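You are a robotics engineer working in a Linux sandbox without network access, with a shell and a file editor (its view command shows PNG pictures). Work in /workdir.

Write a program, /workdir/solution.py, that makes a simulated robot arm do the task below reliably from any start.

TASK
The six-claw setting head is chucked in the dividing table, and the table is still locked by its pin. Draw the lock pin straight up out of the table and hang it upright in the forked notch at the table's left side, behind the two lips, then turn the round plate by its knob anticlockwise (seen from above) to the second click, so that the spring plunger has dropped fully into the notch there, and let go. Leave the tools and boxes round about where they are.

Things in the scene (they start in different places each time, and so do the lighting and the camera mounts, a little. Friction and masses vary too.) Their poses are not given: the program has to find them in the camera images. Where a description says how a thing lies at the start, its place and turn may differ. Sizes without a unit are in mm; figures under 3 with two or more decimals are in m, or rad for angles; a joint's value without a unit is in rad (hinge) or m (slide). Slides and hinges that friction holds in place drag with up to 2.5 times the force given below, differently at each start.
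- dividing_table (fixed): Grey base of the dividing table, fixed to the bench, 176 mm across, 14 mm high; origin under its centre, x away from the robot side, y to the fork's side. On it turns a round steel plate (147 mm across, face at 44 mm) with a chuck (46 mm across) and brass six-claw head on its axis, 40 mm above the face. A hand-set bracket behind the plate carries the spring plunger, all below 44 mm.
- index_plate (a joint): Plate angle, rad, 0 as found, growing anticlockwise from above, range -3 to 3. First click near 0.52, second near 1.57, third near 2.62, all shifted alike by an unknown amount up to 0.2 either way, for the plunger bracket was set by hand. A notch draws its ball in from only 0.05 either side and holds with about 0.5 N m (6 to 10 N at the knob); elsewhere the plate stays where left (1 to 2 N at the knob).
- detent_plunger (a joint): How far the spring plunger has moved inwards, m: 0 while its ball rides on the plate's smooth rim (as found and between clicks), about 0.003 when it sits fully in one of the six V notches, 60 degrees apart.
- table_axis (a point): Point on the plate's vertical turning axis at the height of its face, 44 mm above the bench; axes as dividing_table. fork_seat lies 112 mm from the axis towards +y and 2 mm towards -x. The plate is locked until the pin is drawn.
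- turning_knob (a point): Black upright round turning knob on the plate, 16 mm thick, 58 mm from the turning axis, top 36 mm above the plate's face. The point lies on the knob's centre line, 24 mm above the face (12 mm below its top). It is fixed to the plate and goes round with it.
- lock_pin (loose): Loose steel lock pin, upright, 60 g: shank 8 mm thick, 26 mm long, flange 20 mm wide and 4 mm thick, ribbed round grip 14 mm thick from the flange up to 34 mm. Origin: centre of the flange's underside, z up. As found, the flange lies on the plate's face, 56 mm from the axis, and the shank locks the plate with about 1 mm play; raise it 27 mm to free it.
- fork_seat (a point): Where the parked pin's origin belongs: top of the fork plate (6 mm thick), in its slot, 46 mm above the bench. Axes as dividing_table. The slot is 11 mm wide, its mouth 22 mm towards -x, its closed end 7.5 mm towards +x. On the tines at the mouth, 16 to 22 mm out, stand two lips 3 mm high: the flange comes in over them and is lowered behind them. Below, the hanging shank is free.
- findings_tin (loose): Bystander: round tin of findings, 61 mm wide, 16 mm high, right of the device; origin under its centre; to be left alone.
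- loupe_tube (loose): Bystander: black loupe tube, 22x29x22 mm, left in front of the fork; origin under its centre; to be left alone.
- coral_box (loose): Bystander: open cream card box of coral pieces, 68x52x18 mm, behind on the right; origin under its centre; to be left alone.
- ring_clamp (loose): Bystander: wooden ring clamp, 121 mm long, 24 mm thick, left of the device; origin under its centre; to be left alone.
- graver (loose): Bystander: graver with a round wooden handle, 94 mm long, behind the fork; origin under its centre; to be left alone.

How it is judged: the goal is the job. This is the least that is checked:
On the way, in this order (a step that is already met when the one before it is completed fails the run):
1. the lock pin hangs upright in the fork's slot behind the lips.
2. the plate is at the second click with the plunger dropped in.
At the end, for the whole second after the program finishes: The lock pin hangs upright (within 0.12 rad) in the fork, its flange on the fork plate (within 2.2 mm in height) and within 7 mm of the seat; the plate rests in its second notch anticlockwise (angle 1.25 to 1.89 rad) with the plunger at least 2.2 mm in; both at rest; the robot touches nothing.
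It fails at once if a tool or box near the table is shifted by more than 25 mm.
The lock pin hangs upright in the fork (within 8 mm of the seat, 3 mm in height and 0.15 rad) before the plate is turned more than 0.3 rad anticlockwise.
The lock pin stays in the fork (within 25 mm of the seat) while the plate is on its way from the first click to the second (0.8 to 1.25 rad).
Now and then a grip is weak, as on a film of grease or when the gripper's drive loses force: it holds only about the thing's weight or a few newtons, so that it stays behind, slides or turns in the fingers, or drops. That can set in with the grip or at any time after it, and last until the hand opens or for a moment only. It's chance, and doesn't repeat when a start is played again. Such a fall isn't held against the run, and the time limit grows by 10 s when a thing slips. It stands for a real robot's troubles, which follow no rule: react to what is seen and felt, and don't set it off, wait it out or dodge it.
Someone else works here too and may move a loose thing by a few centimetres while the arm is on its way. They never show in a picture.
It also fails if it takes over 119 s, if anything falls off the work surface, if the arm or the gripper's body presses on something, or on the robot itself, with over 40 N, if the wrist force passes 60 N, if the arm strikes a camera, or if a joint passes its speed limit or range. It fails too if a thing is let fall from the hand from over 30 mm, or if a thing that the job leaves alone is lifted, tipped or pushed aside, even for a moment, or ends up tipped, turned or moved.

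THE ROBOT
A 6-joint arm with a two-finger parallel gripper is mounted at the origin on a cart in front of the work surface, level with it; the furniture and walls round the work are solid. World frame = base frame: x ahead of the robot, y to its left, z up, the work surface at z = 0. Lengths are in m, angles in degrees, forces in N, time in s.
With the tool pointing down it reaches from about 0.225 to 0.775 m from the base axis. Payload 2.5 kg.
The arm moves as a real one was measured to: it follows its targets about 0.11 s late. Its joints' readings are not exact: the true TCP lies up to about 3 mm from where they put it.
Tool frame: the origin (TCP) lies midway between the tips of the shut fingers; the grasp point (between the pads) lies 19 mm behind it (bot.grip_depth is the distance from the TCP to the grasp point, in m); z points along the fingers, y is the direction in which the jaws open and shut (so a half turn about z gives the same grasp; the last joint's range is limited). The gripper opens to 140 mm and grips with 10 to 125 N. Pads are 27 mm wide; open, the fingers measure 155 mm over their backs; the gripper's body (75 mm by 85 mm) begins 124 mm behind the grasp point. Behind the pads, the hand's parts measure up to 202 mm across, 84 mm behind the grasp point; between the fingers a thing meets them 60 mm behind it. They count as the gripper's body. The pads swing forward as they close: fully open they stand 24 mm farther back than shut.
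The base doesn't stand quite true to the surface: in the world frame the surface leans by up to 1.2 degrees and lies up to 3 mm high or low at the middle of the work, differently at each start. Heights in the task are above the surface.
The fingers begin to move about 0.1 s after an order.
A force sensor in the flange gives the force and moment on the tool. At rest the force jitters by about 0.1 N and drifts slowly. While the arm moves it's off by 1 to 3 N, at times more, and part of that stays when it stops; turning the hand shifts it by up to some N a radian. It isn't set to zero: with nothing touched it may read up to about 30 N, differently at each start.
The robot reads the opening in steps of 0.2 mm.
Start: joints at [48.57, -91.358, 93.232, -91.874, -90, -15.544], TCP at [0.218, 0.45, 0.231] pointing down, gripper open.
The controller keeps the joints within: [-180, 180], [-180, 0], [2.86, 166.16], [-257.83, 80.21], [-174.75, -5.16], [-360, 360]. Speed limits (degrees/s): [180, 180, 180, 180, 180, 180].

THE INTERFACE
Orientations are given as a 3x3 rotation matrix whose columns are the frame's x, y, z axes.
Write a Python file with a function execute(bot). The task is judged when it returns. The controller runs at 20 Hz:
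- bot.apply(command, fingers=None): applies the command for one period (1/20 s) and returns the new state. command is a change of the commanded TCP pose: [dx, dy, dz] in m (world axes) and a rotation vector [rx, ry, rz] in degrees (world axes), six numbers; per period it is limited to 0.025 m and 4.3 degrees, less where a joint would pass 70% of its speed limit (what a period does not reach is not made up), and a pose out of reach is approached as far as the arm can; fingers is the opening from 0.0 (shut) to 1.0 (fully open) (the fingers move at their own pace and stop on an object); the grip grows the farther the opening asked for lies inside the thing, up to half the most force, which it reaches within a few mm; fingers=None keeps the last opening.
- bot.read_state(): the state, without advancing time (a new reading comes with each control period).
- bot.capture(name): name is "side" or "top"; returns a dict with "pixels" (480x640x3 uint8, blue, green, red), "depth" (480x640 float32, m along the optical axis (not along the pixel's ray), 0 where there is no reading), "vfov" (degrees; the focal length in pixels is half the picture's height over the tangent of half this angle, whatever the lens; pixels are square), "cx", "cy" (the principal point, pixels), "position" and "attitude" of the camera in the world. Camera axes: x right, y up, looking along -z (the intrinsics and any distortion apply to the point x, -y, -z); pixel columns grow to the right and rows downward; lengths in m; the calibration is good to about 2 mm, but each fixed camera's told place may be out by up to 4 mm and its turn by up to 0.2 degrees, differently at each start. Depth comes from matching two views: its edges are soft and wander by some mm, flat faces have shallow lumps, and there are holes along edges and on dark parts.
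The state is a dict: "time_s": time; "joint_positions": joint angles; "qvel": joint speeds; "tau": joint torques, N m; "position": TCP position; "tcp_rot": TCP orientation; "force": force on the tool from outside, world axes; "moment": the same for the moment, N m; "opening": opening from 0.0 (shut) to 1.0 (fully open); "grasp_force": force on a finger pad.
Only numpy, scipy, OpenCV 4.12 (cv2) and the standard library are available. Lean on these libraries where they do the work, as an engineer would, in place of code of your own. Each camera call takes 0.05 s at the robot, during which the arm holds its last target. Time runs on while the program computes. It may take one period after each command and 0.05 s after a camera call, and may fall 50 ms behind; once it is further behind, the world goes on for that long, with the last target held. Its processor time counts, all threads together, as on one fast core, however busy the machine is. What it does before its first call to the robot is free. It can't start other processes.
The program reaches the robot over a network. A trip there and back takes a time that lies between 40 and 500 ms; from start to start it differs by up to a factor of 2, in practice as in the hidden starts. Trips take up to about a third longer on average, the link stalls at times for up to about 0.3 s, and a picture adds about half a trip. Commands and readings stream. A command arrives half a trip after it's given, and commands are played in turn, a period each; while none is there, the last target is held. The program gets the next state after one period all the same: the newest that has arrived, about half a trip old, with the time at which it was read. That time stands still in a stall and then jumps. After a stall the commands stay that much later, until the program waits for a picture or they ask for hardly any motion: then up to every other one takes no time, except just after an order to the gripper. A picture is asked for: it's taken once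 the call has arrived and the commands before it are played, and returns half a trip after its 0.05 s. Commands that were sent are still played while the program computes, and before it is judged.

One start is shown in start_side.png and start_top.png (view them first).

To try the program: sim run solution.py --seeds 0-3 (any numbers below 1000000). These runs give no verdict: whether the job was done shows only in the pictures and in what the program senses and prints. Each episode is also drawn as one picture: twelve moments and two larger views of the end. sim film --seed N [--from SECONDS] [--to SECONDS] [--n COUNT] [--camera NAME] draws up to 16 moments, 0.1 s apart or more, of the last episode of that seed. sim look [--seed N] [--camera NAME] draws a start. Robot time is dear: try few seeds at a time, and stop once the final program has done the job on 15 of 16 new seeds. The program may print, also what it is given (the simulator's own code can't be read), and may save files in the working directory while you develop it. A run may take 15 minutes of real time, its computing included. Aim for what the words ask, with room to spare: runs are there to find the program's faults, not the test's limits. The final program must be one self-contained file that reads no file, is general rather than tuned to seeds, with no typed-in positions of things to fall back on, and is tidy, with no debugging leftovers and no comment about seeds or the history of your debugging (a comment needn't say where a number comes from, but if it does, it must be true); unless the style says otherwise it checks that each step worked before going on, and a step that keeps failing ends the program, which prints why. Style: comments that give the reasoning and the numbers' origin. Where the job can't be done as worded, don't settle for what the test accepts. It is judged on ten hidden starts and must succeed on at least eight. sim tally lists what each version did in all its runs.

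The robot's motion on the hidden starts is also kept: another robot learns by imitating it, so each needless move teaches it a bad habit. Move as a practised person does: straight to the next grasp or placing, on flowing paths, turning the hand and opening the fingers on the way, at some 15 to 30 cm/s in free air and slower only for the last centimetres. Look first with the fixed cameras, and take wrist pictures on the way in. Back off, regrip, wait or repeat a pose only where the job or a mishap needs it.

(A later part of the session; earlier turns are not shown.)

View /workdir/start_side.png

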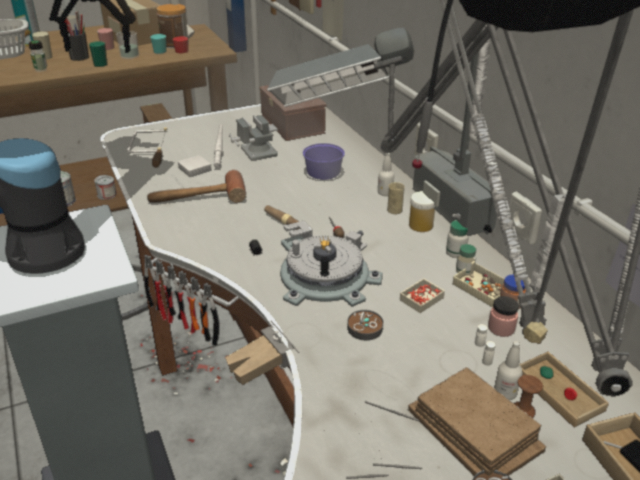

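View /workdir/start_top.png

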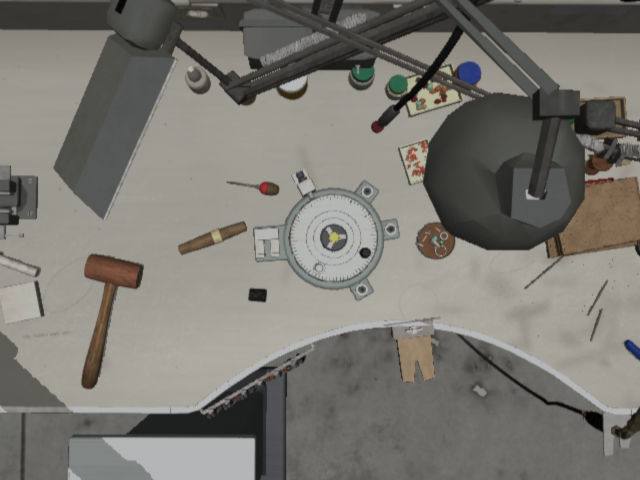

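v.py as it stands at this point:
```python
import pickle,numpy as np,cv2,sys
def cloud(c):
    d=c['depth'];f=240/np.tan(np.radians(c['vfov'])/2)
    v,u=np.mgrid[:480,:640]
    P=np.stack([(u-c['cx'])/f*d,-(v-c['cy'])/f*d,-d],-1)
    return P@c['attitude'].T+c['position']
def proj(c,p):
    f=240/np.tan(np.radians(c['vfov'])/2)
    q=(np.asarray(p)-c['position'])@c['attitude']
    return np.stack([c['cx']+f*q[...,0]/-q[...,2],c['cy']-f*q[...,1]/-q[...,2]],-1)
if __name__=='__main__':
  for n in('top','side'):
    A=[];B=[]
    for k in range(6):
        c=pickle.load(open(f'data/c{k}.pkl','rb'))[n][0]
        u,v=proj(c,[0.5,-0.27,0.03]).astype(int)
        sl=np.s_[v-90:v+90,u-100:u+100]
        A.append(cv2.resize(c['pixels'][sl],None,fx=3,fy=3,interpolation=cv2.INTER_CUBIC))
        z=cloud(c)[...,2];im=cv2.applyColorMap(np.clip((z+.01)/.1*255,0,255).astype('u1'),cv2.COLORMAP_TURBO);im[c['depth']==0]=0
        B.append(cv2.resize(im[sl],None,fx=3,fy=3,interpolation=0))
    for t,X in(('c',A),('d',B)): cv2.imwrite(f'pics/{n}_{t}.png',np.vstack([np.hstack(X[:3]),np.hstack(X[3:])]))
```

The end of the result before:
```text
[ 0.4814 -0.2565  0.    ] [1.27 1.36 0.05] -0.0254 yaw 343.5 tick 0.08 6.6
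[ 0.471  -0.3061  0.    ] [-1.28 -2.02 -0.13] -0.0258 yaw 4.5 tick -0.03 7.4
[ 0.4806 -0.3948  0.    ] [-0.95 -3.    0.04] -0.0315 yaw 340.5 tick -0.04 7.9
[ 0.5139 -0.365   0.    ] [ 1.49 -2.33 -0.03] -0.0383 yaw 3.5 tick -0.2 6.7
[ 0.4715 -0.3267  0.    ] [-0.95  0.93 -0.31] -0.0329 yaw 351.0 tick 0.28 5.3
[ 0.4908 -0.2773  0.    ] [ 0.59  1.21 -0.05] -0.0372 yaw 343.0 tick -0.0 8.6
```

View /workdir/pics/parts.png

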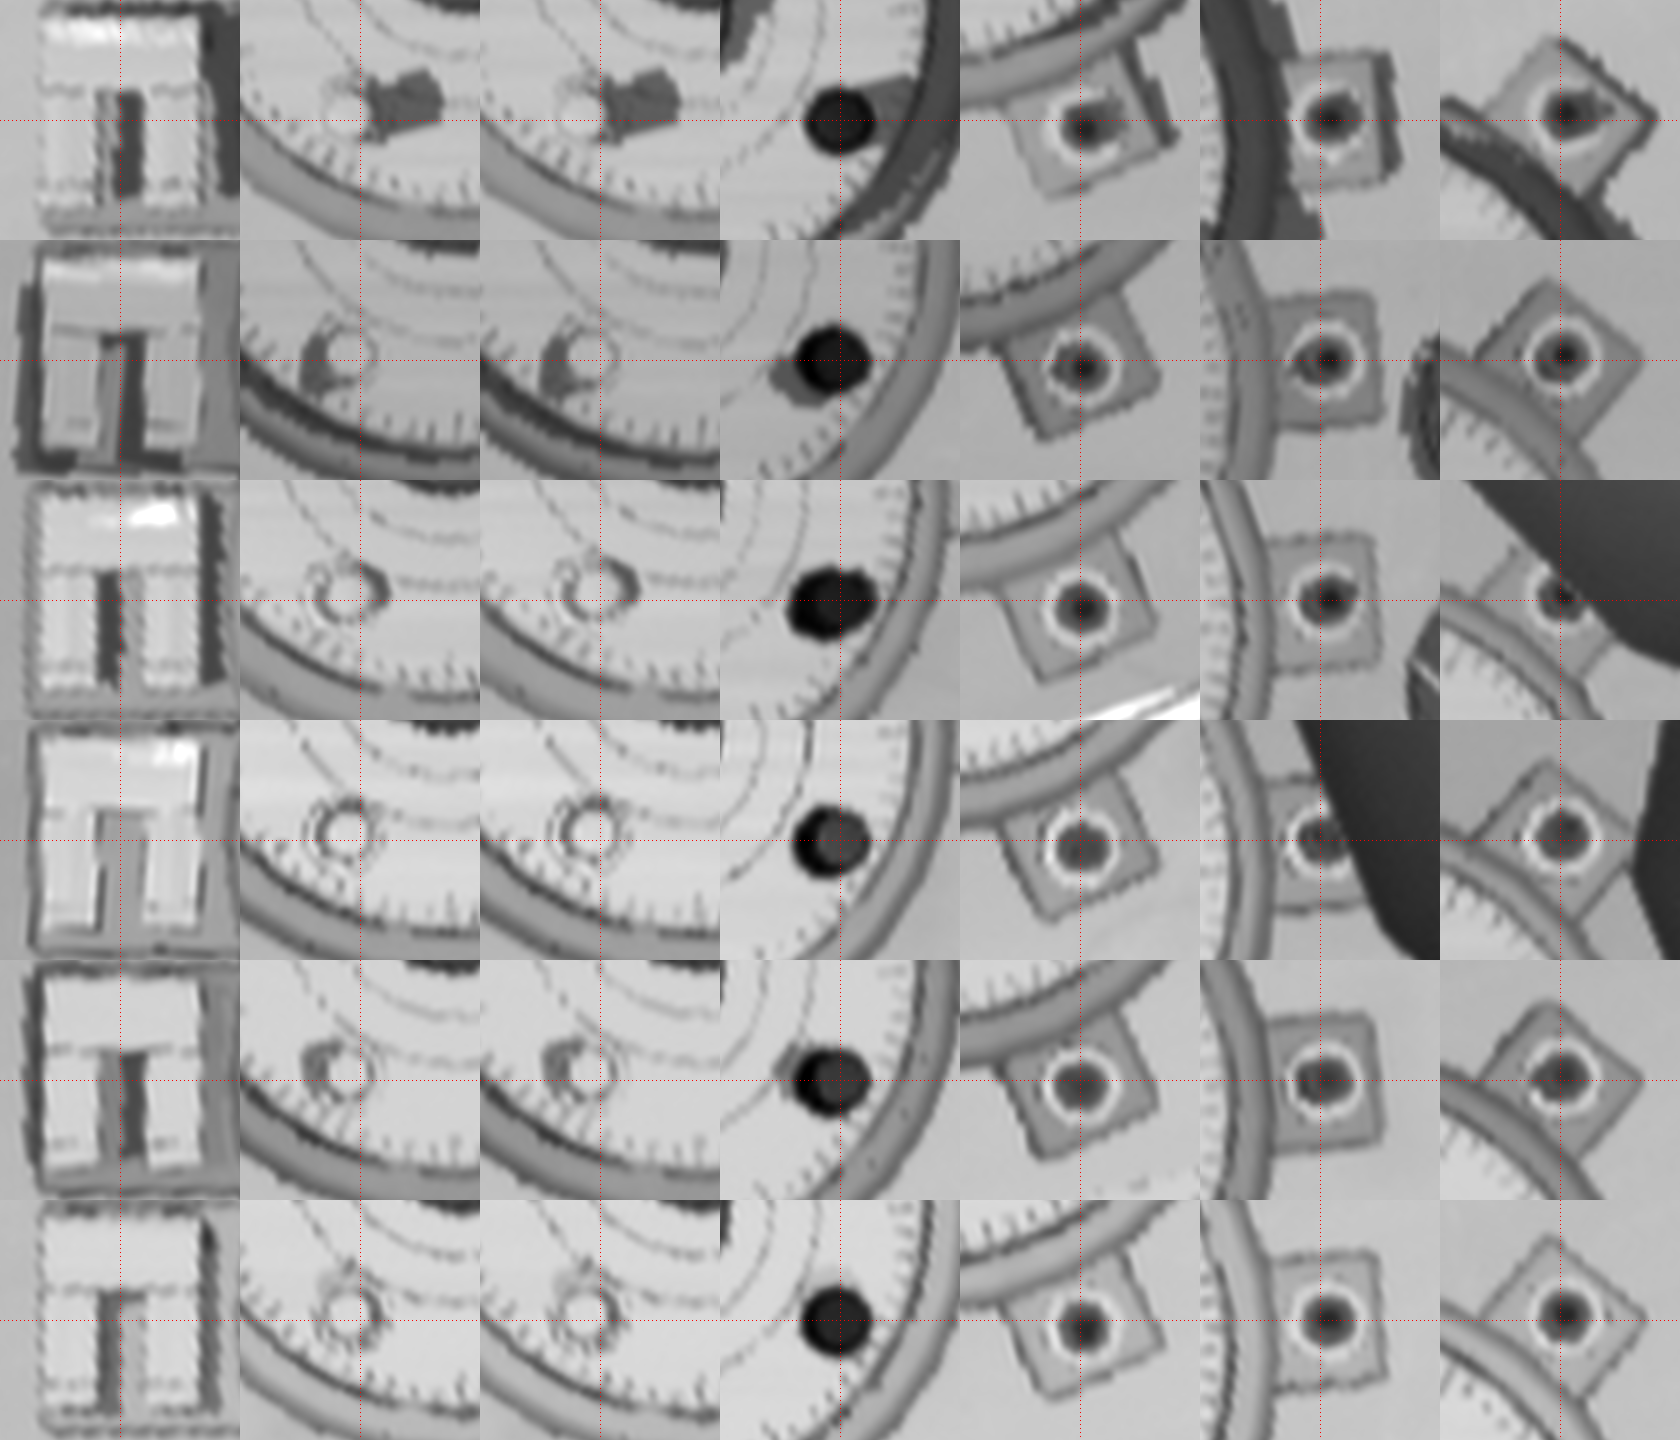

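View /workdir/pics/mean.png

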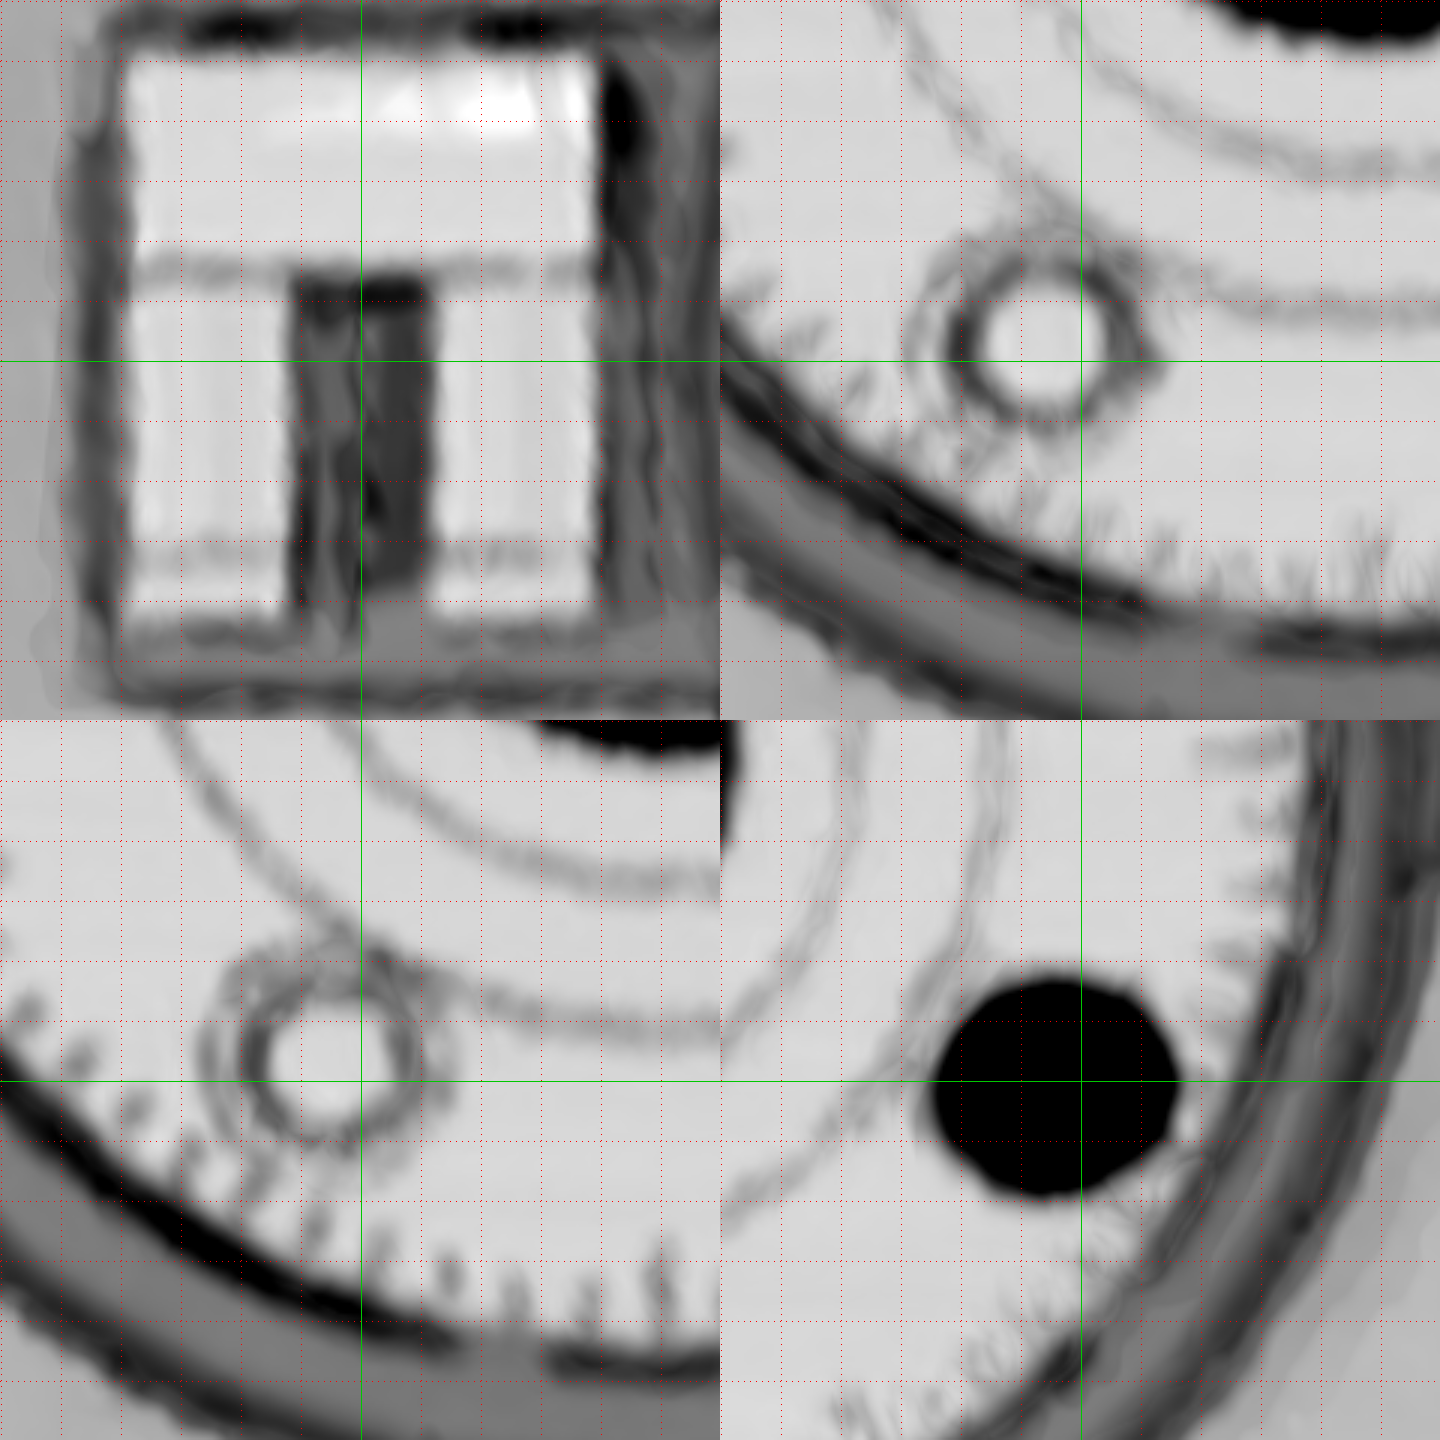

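```bash
cd /workdir; cat > core.py <<'E'
import cv2
import numpy as np
from scipy import ndimage, optimize
from scipy.interpolate import BSpline
from scipy.spatial.transform import Rotation

cv2.setNumThreads(1)
MM = 1e-3
DT = 0.05
FULL_OPENING = 140 * MM

FACE_Z = 44 * MM
PLATE_R = 73.5 * MM
PIN_R, KNOB_R = 56 * MM, 58 * MM
SEAT = np.array([-2, 112, 46]) * MM
PIN_ANGLE, KNOB_ANGLE = np.radians([150, 240])
RING_RADII = np.array([33.5, 45.7]) * MM
TICK_RADII, TICK_COUNT = np.arange(67, 71, 0.5) * MM, 72
BOLT_R, BOLT_Z, BOLT_ANGLES = 99 * MM, 20 * MM, np.radians([205, 275, 320])


class Failure(Exception):
    """A step that cannot be completed; the message says why."""


def polar(radius, angle, z=0.0):
    """Points in cylinder coordinates, broadcast against each other."""
    return np.stack(np.broadcast_arrays(radius * np.cos(angle), radius * np.sin(angle), z), -1)


def turn_z(angle):
    return Rotation.from_rotvec([0, 0, angle]).as_matrix()


class Frame:
    """A pose in the world: origin, and axes as columns."""

    def __init__(self, origin, axes):
        self.origin, self.axes = origin, axes

    def world(self, points):
        return self.origin + np.asarray(points) @ self.axes.T

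    def local(self, points):
        return (np.asarray(points) - self.origin) @ self.axes


class Picture:
    def __init__(self, shot):
        self.depth = shot["depth"]
        self.camera = Frame(np.asarray(shot["position"]), np.asarray(shot["attitude"]))
        self.focal = self.depth.shape[0] / 2 / np.tan(np.radians(shot["vfov"]) / 2)
        self.cx, self.cy = shot["cx"], shot["cy"]
        self.pixels = shot["pixels"]
        # In log brightness a contrast is the same in light and in shade.
        self.shade = np.log(self.pixels.astype(np.float32).mean(2) + 10)

    def cloud(self):
        """World point of each pixel, NaN where there is no depth."""
        v, u = np.indices(self.depth.shape)
        d = np.where(self.depth > 0, self.depth, np.nan)
        return self.camera.world(np.stack([(u - self.cx) / self.focal * d, (self.cy - v) / self.focal * d, -d], -1))

    def sample(self, image, points):
        """Values of an image of this view at world points."""
        x, y, z = np.moveaxis(self.camera.local(points), -1, 0)
        rows, cols = self.cy + self.focal * y / z, self.cx - self.focal * x / z
        return ndimage.map_coordinates(image, [rows, cols], order=1, mode="nearest")

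    def dark_detail(self, fine, coarse):
        """Positive on dark marks whose size lies between two blur widths (pixels)."""
        return cv2.GaussianBlur(self.shade, (0, 0), coarse) - cv2.GaussianBlur(self.shade, (0, 0), fine)


def fit_bench(cloud):
    """Plane z = a x + b y + c through the points near z = 0, shedding clutter step by step."""
    points = cloud[::3, ::3].reshape(-1, 3)
    points = points[(np.abs(points[:, 2]) < 25 * MM) & (points[:, 0] > 0.25)]
    terms = np.c_[points[:, :2], np.ones(len(points))]
    keep = np.ones(len(points), bool)
    for tolerance in np.array([8, 5, 4, 4, 4]) * MM:
        plane = np.linalg.lstsq(terms[keep], points[keep, 2], rcond=None)[0]
        keep = np.abs(terms @ plane - points[:, 2]) < tolerance
    return plane


def find_table(top):
    cloud = top.cloud()
    plane = fit_bench(cloud)
    lean = Rotation.from_rotvec([plane[1], -plane[0], 0]).as_matrix()

    # Roughly: a plate-sized disc at the plate's height with a lower ring round it.
    height = cloud[..., 2] - cloud[..., :2] @ plane[:2] - plane[2]
    raised = ((height > 30 * MM) & (height < 90 * MM)).astype(np.float32)
    radius = PLATE_R * top.focal / (top.camera.origin[2] - FACE_Z)
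    reach = int(1.35 * radius)
    distance = np.hypot(*np.mgrid[-reach:reach + 1, -reach:reach + 1])
    kernel = (2.0 * (distance < radius) - (distance < reach)).astype(np.float32)
    v, u = np.unravel_index(cv2.filter2D(raised, -1, kernel, borderType=cv2.BORDER_CONSTANT).argmax(), raised.shape)
    rough = np.r_[np.nanmedian(cloud[max(v - 8, 0):v + 9, max(u - 8, 0):u + 9, :2], (0, 1)), 0]

    # Exactly: the two engraved rings. Clipping keeps shadows and the knob from outweighing them.
    lines = np.clip(top.dark_detail(0.6, 1.6), -0.06, 0.06)
    rings = polar(RING_RADII[:, None], np.radians(np.arange(0, 360, 3)), FACE_Z).reshape(-1, 3) @ lean.T

    def ring_score(shift_mm):
        shift = np.pad(np.atleast_2d(shift_mm), ((0, 0), (0, 1))) * MM
        return top.sample(lines, rough + shift[:, None] + rings).mean(1)

    grid = np.mgrid[-12:13, -12:13].reshape(2, -1).T.astype(float)
    start = grid[ring_score(grid).argmax()]
    fit = optimize.minimize(lambda s: -ring_score(s)[0], start, method="Nelder-Mead",
                            options={"initial_simplex": start + [[0, 0], [0.5, 0], [0, 0.5]], "xatol": 0.02})
    if -fit.fun < 0.01:
        raise Failure("the dividing table's plate was not found in the top picture")
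    centred = Frame(rough + np.r_[fit.x, 0] * MM, lean)

    # Turn: the knob and the bolt heads give it to about a degree, the phase of the 5 degree scale the rest.
    turns = np.radians(np.arange(-180, 180, 0.25))
    bolts = top.sample(np.clip(top.dark_detail(1.5, 3), -0.2, 0.2),
                       centred.world(polar(BOLT_R, turns + BOLT_ANGLES[:, None], BOLT_Z))).sum(0)
    knob = top.sample(top.dark_detail(3, 8), centred.world(polar(KNOB_R, turns + KNOB_ANGLE, FACE_Z + 30 * MM)))
    near_knob = np.cos(turns - turns[knob.argmax()]) > np.cos(np.radians(8))
    yaw = turns[np.where(near_knob, bolts, -np.inf).argmax()]
    scale = top.sample(lines, centred.world(polar(TICK_RADII[:, None], yaw + turns, FACE_Z))).mean(0)
    fine = np.angle(scale @ np.exp(1j * TICK_COUNT * turns)) / TICK_COUNT
    print('table', centred.origin.round(4), 'yaw %.2f fine %.2f' % (np.degrees(yaw), np.degrees(fine)), 'ring %.3f' % -fit.fun, 'lean', np.degrees(plane[:2]).round(2))
    return Frame(centred.origin, lean @ turn_z(yaw + fine))


def find_bracket(top, table):
    """Direction of the plunger bracket: a bright block with a dark cap behind it."""
    angles = np.radians(np.arange(-5, 45, 0.1))
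    def strip(r0, r1, s0, s1, z):
        r, s = np.meshgrid(np.arange(r0, r1 + .1, 1.0) * MM, np.arange(s0, s1 + .1, 0.5) * MM)
        p = polar(r.reshape(-1, 1), angles, z) + polar(s.reshape(-1, 1), angles + np.pi / 2)
        return top.sample(top.shade, table.world(p)).mean(0)
    cap = (strip(108, 120, 8, 10, .03) + strip(108, 120, -10, -8, .03)) / 2 - strip(108, 120, -5, 5, .03)
    blk = strip(88, 100, -9, 9, .042) - (strip(88, 100, 11.5, 13, .042) + strip(88, 100, -13, -11.5, .042)) / 2
    stem = strip(76, 82, -2, 2, .036) - (strip(76, 82, 4.5, 6, .036) + strip(76, 82, -6, -4.5, .036)) / 2
    print('bracket', [(round(np.degrees(angles[x.argmax()]), 1), round(float(x.max()), 2)) for x in (cap, blk, stem, cap + blk + stem)])
    return angles[(cap + blk + stem).argmax()]
E
cat > t.py <<'E'
from core import *
import pickle,time
rows=[]
for k in range(6):
    D=pickle.load(open(f'data/c{k}.pkl','rb'));t=time.time()
    top=Picture(D['top'][0]);T=find_table(top);a=find_bracket(top,T);print(time.time()-t)
    r,s=np.meshgrid(np.arange(135,65,-.2)*MM,np.arange(25,-25,-.2)*MM,indexing='ij')
    im=np.exp(top.sample(top.shade,T.world(polar(r,a,.04)+polar(s,a+np.pi/2))));im=cv2.cvtColor(np.clip(im*1.2,0,255).astype('u1'),8);im[::3,125]=(0,0,255);im[::50,::3]=(0,255,0);rows.append(im)
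cv2.imwrite('pics/br.png',np.hstack(rows))
E
python3 t.py
cat core.py > e1.py; cat >> e1.py <<'E'

import pickle
def execute(bot):
    top=Picture(bot.capture('top'));T=find_table(top)
    s=bot.read_state();P=[s['position'].copy(),s['tcp_rot'].copy()];log=[]
    def step(p,R,f=None):
        s=bot.apply(np.r_[p-P[0],Rotation.from_matrix(R@P[1].T).as_rotvec(degrees=True)],None if f is None else f/140);P[:]=[p,R]
        log.append((p,R,f,s));return s
    def move(p,R,n,f=None):
        p0,R0=P;rv=Rotation.from_matrix(R@R0.T).as_rotvec()
        for t in np.arange(1,n+1)/n:
            u=t*t*(3-2*t);s=step(p0+(p-p0)*u,Rotation.from_rotvec(rv*u).as_matrix()@R0,f)
        return s
    R=T.axes@np.diag([1.,-1,-1]);pin=T.world(polar(PIN_R,PIN_ANGLE,FACE_Z+.013))
    move(pin+[0,0,.06],R,80,40);move(pin,R,20);s=move(pin,R,20)
    print('err',(s['position']-pin)*1000, s['joint_positions'])
    sd=bot.capture('side');pickle.dump((sd,bot.capture('top'),T.origin,T.axes),open('data/e1_%d.pkl'%(pin[1]*-1e4),'wb'))
    f0=np.mean([l[3]['force'] for l in log[-5:]],0)
    def pr(tag,s): print(tag,'t%.2f op%.1f g%.1f'%(s['time_s'],s['opening']*140,s['grasp_force']),((s['force']-f0)@T.axes).round(1),((s['position']-P[0])@T.axes*1000).round(2))
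    for i,f in enumerate(np.arange(34,8,-.125)):
        s=step(pin,R,f)
        if i%4==0: pr('%.1f'%f,s)
        if np.linalg.norm(s['force']-f0)>20:break
    for i in range(20):
        s=step(pin,R,f)
        if i%4==0: pr('hold',s)
    sg=np.sign((s['force']-f0)@T.axes[:,1])
    for i in range(60):
        s=step(P[0]+sg*T.axes[:,1]*.0001,R,f)
        if i%3==0: pr('mv %.1f'%(i*.1),s)
        if sg*(s['force']-f0)@T.axes[:,1]<-10:break
E
sim run e1.py --seeds 0-1
```

View /workdir/pics/br.png

```text
table [ 0.4814 -0.2567  0.    ] yaw -17.25 fine 0.82 ring 0.025 lean [0.3  0.91]
bracket [(np.float64(13.2), 0.43), (np.float64(21.0), 0.32), (np.float64(10.2), 0.27), (np.float64(21.8), 0.88)]
0.33351826667785645
table [ 0.4709 -0.3061  0.    ] yaw 3.50 fine 0.97 ring 0.026 lean [-1.    0.06]
bracket [(np.float64(29.9), 0.37), (np.float64(30.9), 0.32), (np.float64(29.8), 0.35), (np.float64(30.1), 0.98)]
0.3289029598236084
table [ 0.4806 -0.3949  0.    ] yaw -19.50 fine -0.04 ring 0.031 lean [-0.04  0.66]
bracket [(np.float64(26.9), 0.57), (np.float64(26.4), 0.31), (np.float64(28.0), 0.21), (np.float64(27.1), 1.0)]
0.31128787994384766
table [ 0.5138 -0.3649  0.    ] yaw 3.00 fine 0.30 ring 0.038 lean [1.1  0.22]
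bracket [(np.float64(11.0), 0.71), (np.float64(11.7), 0.4), (np.float64(10.5), 0.27), (np.float64(11.1), 1.29)]
0.31384921073913574
table [ 0.4715 -0.3268  0.    ] yaw -10.25 fine 1.53 ring 0.032 lean [-0.03  0.94]
bracket [(np.float64(9.8), 0.61), (np.float64(10.9), 0.4), (np.float64(9.7), 0.43), (np.float64(9.9), 1.37)]
0.21934962272644043
table [ 0.4907 -0.2774  0.    ] yaw -18.75 fine 1.75 ring 0.037 lean [-0.82 -0.16]
bracket [(np.float64(22.3), 0.65), (np.float64(22.2), 0.28), (np.float64(22.7), 0.15), (np.float64(22.3), 1.07)]
0.20178604125976562
seed 0: ran (23.85 s, 0.07 s of it while the program computed)
  peaks (forces smoothed over 0.04 s; joint_speed as a share of its limit): {'wrist_N': 20.71, 'joint_speed': 0.3}
  printed:
    table [ 0.4806 -0.3949  0.    ] yaw -19.50 fine -0.04 ring 0.031 lean [-0.04  0.66]
    err [-0.00242397  0.00326259 -0.00171726] [ -52.34725763  -76.05052161  102.26402829 -115.66505275  -89.63168401
      -32.81191783]
    34.0 t7.99 op40.0 g0.0 [ 0.  -0.1 -0. ] [-0.    0.02 -0.  ]
    33.5 t8.19 op40.0 g0.0 [0.1 0.2 0.4] [-0.01  0.01 -0.01]
    33.0 t8.39 op40.0 g0.0 [-0.1 -0.2  0.1] [ 0.01 -0.    0.01]
    32.5 t8.57 op33.9 g0.0 [ 0.  -0.1  0.1] [ 0.   -0.    0.01]
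    32.0 t8.79 op33.4 g0.0 [0.1 0.1 0. ] [-0.    0.01 -0.01]
    31.5 t8.99 op32.9 g0.0 [-0.1  0.2  0.2] [0.   0.01 0.  ]
    31.0 t9.18 op32.4 g0.0 [-0.2 -0.1  0.2] [ 0.    0.02 -0.01]
    30.5 t9.39 op31.9 g0.0 [-0.3  0.2  0.1] [-0.01  0.   -0.  ]
    30.0 t9.58 op31.4 g0.0 [-0.  -0.1  0.1] [0.01 0.01 0.  ]
    29.5 t9.79 op30.9 g0.0 [-0.2  0.1  0.1] [0.01 0.01 0.  ]
    29.0 t9.99 op30.4 g0.0 [-0.   0.   0.2] [0.01 0.01 0.  ]
    28.5 t10.19 op29.9 g0.0 [0.2 0.3 0.4] [0. 0. 0.]
    28.0 t10.38 op29.4 g0.0 [-0.2 -0.1  0.3] [0.01 0.01 0.  ]
    27.5 t10.59 op28.9 g0.0 [0.2 0.2 0.3] [0.   0.01 0.  ]
    27.0 t10.79 op28.4 g0.0 [-0.  -0.1  0.1] [-0.01  0.    0.  ]
    26.5 t10.99 op27.9 g0.0 [-0.3  0.2  0.1] [-0.   -0.01  0.  ]
    26.0 t11.19 op27.4 g0.0 [-0.1  0.   0.3] [ 0.    0.01 -0.  ]
    25.5 t11.38 op26.9 g0.0 [-0.2 -0.2  0.1] [0. 0. 0.]
    25.0 t11.59 op26.4 g0.0 [-0.1  0.   0.5] [ 0.    0.02 -0.01]
    24.5 t11.79 op25.9 g0.0 [ 0.3  0.1 -0.4] [0.01 0.01 0.  ]
    24.0 t11.99 op25.4 g0.0 [0.1 0.2 0.4] [ 0.    0.02 -0.  ]
    23.5 t12.18 op24.9 g0.0 [-0.1  0.1  0.2] [-0.    0.01  0.  ]
    23.0 t12.39 op24.4 g0.0 [0.3 0.1 0.2] [0.01 0.01 0.  ]
    22.5 t12.59 op23.9 g0.0 [-0.3  0.   0. ] [0.   0.01 0.  ]
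    22.0 t12.79 op23.4 g0.0 [0.1 0.3 0.2] [-0.    0.01  0.  ]
    21.5 t12.99 op22.9 g0.0 [ 0.1 -0.   0.6] [-0.    0.01 -0.  ]
    21.0 t13.18 op22.4 g0.0 [-0.   0.1  0.1] [ 0.    0.01 -0.  ]
    20.5 t13.38 op21.9 g0.0 [0.1 0.1 0. ] [-0.    0.01  0.  ]
    20.0 t13.59 op21.4 g0.0 [-0.   0.   0.2] [-0.    0.01  0.  ]
    19.5 t13.78 op20.9 g0.0 [-0.1 -0.   0.2] [-0.    0.02 -0.01]
    19.0 t13.98 op20.4 g0.0 [0.1 0.  0.4] [0.   0.01 0.  ]
    18.5 t14.17 op19.9 g0.0 [-0.1  0.2  0.3] [-0.01  0.01 -0.01]
    18.0 t14.39 op19.4 g0.0 [-0.2  0.1  0.2] [0.01 0.02 0.  ]
    17.5 t14.57 op18.9 g0.0 [0.1 0.  0.5] [0.   0.01 0.  ]
    17.0 t14.79 op18.4 g0.0 [-0.1 -0.1  0.2] [-0.    0.01 -0.  ]
    16.5 t14.97 op17.9 g0.0 [0.  0.  0.2] [0.   0.01 0.  ]
    16.0 t15.18 op17.4 g0.1 [-0.3 -0.1  0.3] [ 0.  0. -0.]
    15.5 t15.39 op16.9 g0.1 [-0.2 -0.4  0.3] [ 0.   -0.01  0.  ]
    15.0 t15.59 op16.4 g0.2 [-0.4 -0.8  0.6] [ 0.   -0.05  0.02]
    14.5 t15.79 op15.9 g0.4 [ 0.1 -0.7  0.4] [ 0.02 -0.12  0.06]
    14.0 t15.98 op15.4 g0.6 [-0.2 -0.9  0.8] [ 0.03 -0.21  0.11]
    13.5 t16.19 op14.9 g0.9 [-0.  -1.4  1.2] [ 0.04 -0.31  0.15]
    13.0 t16.38 op14.4 g1.1 [-0.7 -2.2  2. ] [ 0.07 -0.4   0.21]
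    12.5 t16.58 op13.9 g2.5 [-0.4 -2.7  1.7] [ 0.07 -0.49  0.23]
    12.0 t16.78 op13.6 g5.6 [-0.5 -3.4  1.3] [ 0.06 -0.56  0.24]
    11.5 t16.99 op13.3 g9.9 [-0.4 -3.6  1.5] [ 0.05 -0.61  0.24]
    11.0 t17.19 op12.9 g14.5 [-0.5 -3.5  1.9] [ 0.07 -0.62  0.26]
    10.5 t17.38 op12.6 g19.3 [-0.2 -3.5  2. ] [ 0.07 -0.62  0.28]
    10.0 t17.58 op12.3 g24.2 [-0.8 -3.6  2.2] [ 0.08 -0.62  0.3 ]
    9.5 t17.79 op12.0 g29.2 [-0.9 -3.6  2.1] [ 0.08 -0.63  0.32]
    9.0 t17.99 op11.6 g34.4 [-0.8 -3.4  2.7] [ 0.09 -0.64  0.34]
    8.5 t18.19 op11.5 g39.6 [-0.9 -3.5  3. ] [ 0.09 -0.64  0.35]
    hold t18.38 op11.1 g44.9 [-0.9 -2.9  3.1] [ 0.1  -0.64  0.38]
    hold t18.58 op10.8 g50.3 [-0.9 -3.6  3.7] [ 0.1  -0.65  0.4 ]
    hold t18.79 op10.5 g55.7 [-1.  -3.5  3.8] [ 0.11 -0.66  0.42]
    hold t18.99 op10.3 g58.4 [-1.2 -3.6  3.9] [ 0.11 -0.66  0.43]
    hold t19.19 op10.3 g58.4 [-1.2 -3.4  3.9] [ 0.11 -0.65  0.43]
    mv 0.0 t19.38 op10.3 g58.4 [-1.4 -3.1  4.3] [ 0.11 -0.57  0.42]
    mv 0.3 t19.53 op10.3 g58.4 [-1.3 -3.4  3.8] [ 0.11 -0.27  0.43]
    mv 0.6 t19.68 op10.3 g58.4 [-1.2 -3.4  4. ] [0.11 0.04 0.43]
    mv 0.9 t19.83 op10.3 g58.4 [-1.2 -3.2  4. ] [0.11 0.34 0.42]
    mv 1.2 t19.98 op10.3 g58.4 [-1.5 -2.6  4.5] [0.11 0.57 0.42]
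    mv 1.5 t20.13 op10.3 g58.4 [-1.6 -0.9  5.3] [0.12 0.76 0.4 ]
    mv 1.8 t20.29 op10.3 g58.4 [-1.1 -0.1  5.2] [0.16 0.91 0.4 ]
    mv 2.1 t20.44 op10.3 g58.4 [-0.3  0.8  5.2] [0.22 1.05 0.39]
    mv 2.4 t20.58 op10.3 g58.4 [0.  1.1 5.1] [0.27 1.11 0.39]
    mv 2.7 t20.74 op10.3 g58.4 [0.2 0.9 4.8] [0.29 1.12 0.39]
    mv 3.0 t20.89 op10.3 g58.4 [0.2 0.8 5.1] [0.3  1.13 0.39]
    mv 3.3 t21.03 op10.3 g58.4 [-0.3  2.   5.7] [0.28 1.23 0.38]
    mv 3.6 t21.18 op10.3 g58.5 [-1.1  3.3  6.6] [0.27 1.39 0.37]
    mv 3.9 t21.33 op10.3 g58.6 [-1.   4.4  7.5] [0.25 1.55 0.37]
    mv 4.2 t21.48 op10.3 g58.7 [-1.8  5.8  8.4] [0.25 1.71 0.37]
    mv 4.5 t21.63 op10.3 g58.8 [-2.   6.9  8.7] [0.24 1.88 0.37]
    mv 4.8 t21.78 op10.3 g58.9 [-2.7  7.6  9.8] [0.2  2.   0.36]
    mv 5.1 t21.94 op10.3 g59.0 [-3.4  9.1 10.9] [0.17 2.12 0.36]
    mv 5.4 t22.07 op10.3 g59.0 [-3.7 10.1 11.5] [0.18 2.31 0.37]
seed 1: ran (23.52 s, 0.08 s of it while the program computed)
  peaks (forces smoothed over 0.04 s; joint_speed as a share of its limit): {'wrist_N': 21.07, 'joint_speed': 0.28}
  printed:
    table [ 0.4709 -0.3061  0.    ] yaw 3.50 fine 0.97 ring 0.026 lean [-1.    0.06]
    err [ 0.01179013 -0.00310796  0.00276998] [ -48.61661483  -83.59018783  111.32111593 -117.02846312  -90.70838629
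      -53.08431054]
    34.0 t7.54 op40.0 g0.0 [-0.1 -0.1 -0.1] [ 0.   -0.02  0.01]
    33.5 t7.73 op40.0 g0.0 [0.  0.3 0.1] [ 0. -0. -0.]
    33.0 t7.93 op35.2 g0.0 [0.2 0.2 0.2] [ 0.01 -0.02  0.01]
    32.5 t8.14 op33.5 g0.0 [0.1 0.1 0.2] [ 0.   -0.02  0.  ]
    32.0 t8.34 op33.0 g0.0 [ 0.4 -0.1  0.2] [ 0.01 -0.02 -0.  ]
    31.5 t8.54 op32.5 g0.0 [-0.   0.1  0.1] [ 0.01 -0.02  0.  ]
    31.0 t8.72 op32.0 g0.0 [0.2 0.2 0.1] [ 0.   -0.01 -0.  ]
    30.5 t8.94 op31.5 g0.0 [-0.2 -0.2  0.4] [ 0.01 -0.01 -0.01]
    30.0 t9.14 op31.0 g0.0 [0.2 0.2 0.2] [ 0.01 -0.02  0.  ]
    29.5 t9.33 op30.5 g0.0 [0.1 0.1 0.2] [ 0.01 -0.02  0.01]
    29.0 t9.54 op30.0 g0.0 [ 0.2  0.1 -0. ] [ 0.01 -0.01 -0.  ]
    28.5 t9.74 op29.5 g0.0 [ 0.  -0.   0.8] [ 0.01 -0.01 -0.  ]
    28.0 t9.93 op29.0 g0.0 [0.3 0.4 0.3] [ 0.01 -0.02  0.  ]
    27.5 t10.14 op28.6 g0.0 [-0.1 -0.1  0.2] [ 0.01 -0.01  0.  ]
    27.0 t10.34 op28.1 g0.0 [0.2 0.2 0.1] [ 0.   -0.02  0.  ]
    26.5 t10.53 op27.6 g0.0 [ 0.2 -0.1 -0.1] [-0.   -0.01 -0.01]
    26.0 t10.74 op27.1 g0.0 [ 0.3 -0.   0.4] [ 0.01 -0.01 -0.  ]
    25.5 t10.94 op26.6 g0.0 [-0.1  0.   0.5] [-0.   -0.01 -0.01]
    25.0 t11.14 op26.1 g0.0 [0.2 0.1 0.2] [ 0.01 -0.01 -0.  ]
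    24.5 t11.34 op25.6 g0.0 [-0.2 -0.3 -0.1] [ 0.01 -0.02  0.  ]
    24.0 t11.54 op25.1 g0.0 [-0.1 -0.   0.2] [ 0.01 -0.02  0.01]
    23.5 t11.73 op24.6 g0.2 [ 0.1 -0.6  0. ] [ 0.01 -0.07  0.03]
    23.0 t11.94 op24.1 g0.5 [-0.  -1.3  0.7] [ 0.03 -0.17  0.09]
    22.5 t12.14 op23.6 g0.7 [-0.2 -1.7  0.9] [ 0.05 -0.25  0.14]
    22.0 t12.34 op23.1 g0.9 [ 0.1 -2.4  1.4] [ 0.06 -0.35  0.2 ]
    21.5 t12.54 op22.6 g1.1 [-0.2 -2.6  2. ] [ 0.08 -0.44  0.26]
    21.0 t12.74 op22.1 g1.4 [-0.2 -3.1  3. ] [ 0.09 -0.54  0.32]
    20.5 t12.94 op21.6 g1.6 [-0.1 -3.4  3.1] [ 0.11 -0.64  0.39]
    20.0 t13.12 op21.1 g1.8 [ 0.1 -3.6  3.7] [ 0.12 -0.71  0.43]
    19.5 t13.34 op20.6 g2.0 [-0.  -3.7  4.1] [ 0.14 -0.82  0.5 ]
    19.0 t13.54 op20.1 g2.2 [ 0.1 -4.3  4.5] [ 0.16 -0.91  0.56]
    18.5 t13.73 op19.6 g2.5 [-0.  -4.7  4.9] [ 0.17 -0.99  0.62]
    18.0 t13.94 op19.1 g2.7 [ 0.  -5.1  4.8] [ 0.18 -1.08  0.67]
    17.5 t14.14 op18.6 g2.9 [-0.3 -5.4  5.5] [ 0.21 -1.17  0.73]
    17.0 t14.34 op18.1 g3.1 [-0.3 -5.6  6. ] [ 0.22 -1.26  0.79]
    16.5 t14.54 op17.6 g3.4 [-0.1 -6.   6.4] [ 0.23 -1.35  0.85]
    16.0 t14.73 op17.1 g3.6 [-0.3 -6.2  6.5] [ 0.25 -1.44  0.91]
    15.5 t14.94 op16.6 g3.5 [-0.1 -6.1  6.6] [ 0.29 -1.43  0.92]
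    15.0 t15.14 op16.1 g3.8 [ 0.  -6.9  7. ] [ 0.29 -1.51  0.97]
    14.5 t15.33 op15.6 g3.7 [ 0.1 -6.7  6.6] [ 0.32 -1.51  0.98]
    14.0 t15.54 op15.1 g3.8 [ 0.4 -6.9  6.6] [ 0.33 -1.59  1.02]
    13.5 t15.74 op14.8 g5.2 [ 0.3 -6.8  6.2] [ 0.34 -1.57  1.01]
    13.0 t15.94 op14.3 g7.7 [ 0.6 -7.3  6.2] [ 0.37 -1.57  1.02]
    12.5 t16.14 op13.9 g10.6 [ 0.3 -8.   5.5] [ 0.36 -1.66  1.03]
    12.0 t16.34 op13.6 g13.9 [ 0.5 -8.8  5.2] [ 0.35 -1.74  1.05]
    11.5 t16.54 op13.1 g17.6 [ 0.2 -9.2  5.2] [ 0.35 -1.79  1.05]
    11.0 t16.74 op12.8 g21.5 [ 0.7 -9.4  5. ] [ 0.35 -1.85  1.06]
    10.5 t16.94 op12.4 g25.6 [ 0.4 -9.8  4.9] [ 0.35 -1.9   1.08]
    10.0 t17.14 op12.1 g30.0 [  0.5 -10.2   4.6] [ 0.35 -1.94  1.09]
    9.5 t17.34 op11.8 g34.6 [  0.3 -10.2   4.3] [ 0.34 -1.98  1.1 ]
    9.0 t17.54 op11.5 g39.3 [  0.2 -10.2   4.8] [ 0.33 -2.    1.1 ]
    8.5 t17.73 op11.1 g44.0 [  0.3 -10.4   4.9] [ 0.33 -2.02  1.12]
    hold t17.93 op11.0 g49.0 [ 0.2 -9.8  5. ] [ 0.32 -2.03  1.13]
    hold t18.14 op10.6 g54.1 [  0.2 -10.5   5. ] [ 0.33 -2.06  1.15]
    hold t18.34 op10.3 g58.1 [  0.4 -10.    5.5] [ 0.33 -2.07  1.16]
    hold t18.54 op10.3 g58.1 [  0.4 -10.1   5.5] [ 0.34 -2.06  1.16]
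    hold t18.74 op10.3 g58.1 [  0.2 -10.    5.5] [ 0.33 -2.05  1.15]
    mv 0.0 t18.93 op10.3 g58.1 [  0.1 -10.2   5.7] [ 0.33 -1.96  1.15]
    mv 0.3 t19.09 op10.3 g58.1 [  0.2 -10.4   5.5] [ 0.33 -1.66  1.16]
    mv 0.6 t19.24 op10.3 g58.1 [ 0.3 -9.9  5.5] [ 0.34 -1.37  1.17]
    mv 0.9 t19.38 op10.3 g58.0 [ 0.1 -9.5  6. ] [ 0.33 -1.13  1.15]
    mv 1.2 t19.52 op10.3 g57.9 [-0.  -8.9  6.4] [ 0.33 -0.97  1.12]
    mv 1.5 t19.69 op10.3 g57.9 [-0.5 -7.4  8. ] [ 0.34 -0.82  1.1 ]
    mv 1.8 t19.84 op10.3 g57.9 [-0.8 -6.3  8.5] [ 0.34 -0.67  1.07]
    mv 2.1 t19.99 op10.3 g57.8 [-0.9 -5.   9.2] [ 0.34 -0.53  1.05]
    mv 2.4 t20.14 op10.3 g57.8 [-1.4 -3.8  9.9] [ 0.33 -0.39  1.03]
    mv 2.7 t20.28 op10.3 g57.7 [-1.5 -2.8 10.5] [ 0.35 -0.23  1.01]
    mv 3.0 t20.43 op10.3 g57.7 [-1.  -1.6 10.9] [ 0.35 -0.1   0.99]
    mv 3.3 t20.59 op10.3 g57.7 [-1.3 -0.9 12.1] [0.36 0.02 0.97]
    mv 3.6 t20.74 op10.3 g57.7 [-1.4 -0.  12.8] [0.39 0.14 0.95]
    mv 3.9 t20.88 op10.3 g57.7 [-1.2  0.2 12.4] [0.43 0.25 0.95]
    mv 4.2 t21.04 op10.3 g57.7 [-1.   1.1 13.2] [0.49 0.31 0.94]
    mv 4.5 t21.19 op10.3 g57.7 [-0.3  2.1 13.7] [0.52 0.42 0.93]
    mv 4.8 t21.34 op10.3 g57.8 [-0.8  3.  14. ] [0.53 0.54 0.92]
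    mv 5.1 t21.48 op10.3 g57.8 [-0.7  4.2 14.8] [0.55 0.67 0.89]
    mv 5.4 t21.64 op10.3 g57.9 [-0.6  5.4 16.2] [0.56 0.79 0.89]
    mv 5.7 t21.79 op10.3 g57.9 [-0.8  6.8 16.7] [0.55 0.92 0.88]
seed 0 drawn, picture: /workdir/pics/film_8_0.png
seed 1 drawn, picture: /workdir/pics/film_8_1.png
2 run
```

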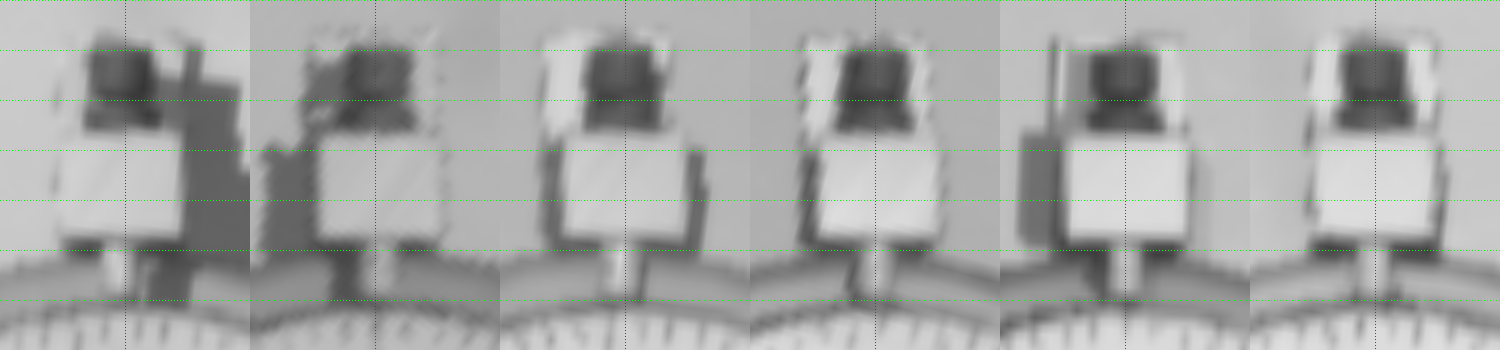

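View /workdir/pics/film_8_1.png

```bash
cd /workdir; cat > t2.py <<'E'
from core import *
from v import proj
import pickle,glob
o=[]
for f in sorted(glob.glob('data/e1*')):
    sd,tp,O,A=pickle.load(open(f,'rb'));u,v=proj(sd,O+[0,0,.06]).astype(int)
    o.append(np.hstack([cv2.resize(sd['pixels'][v-80:v+40,u-70:u+70],None,fx=4,fy=4,interpolation=2),tp['pixels']]))
cv2.imwrite('pics/x.png',np.vstack(o))
E
python3 t2.py
```

View /workdir/pics/x.png

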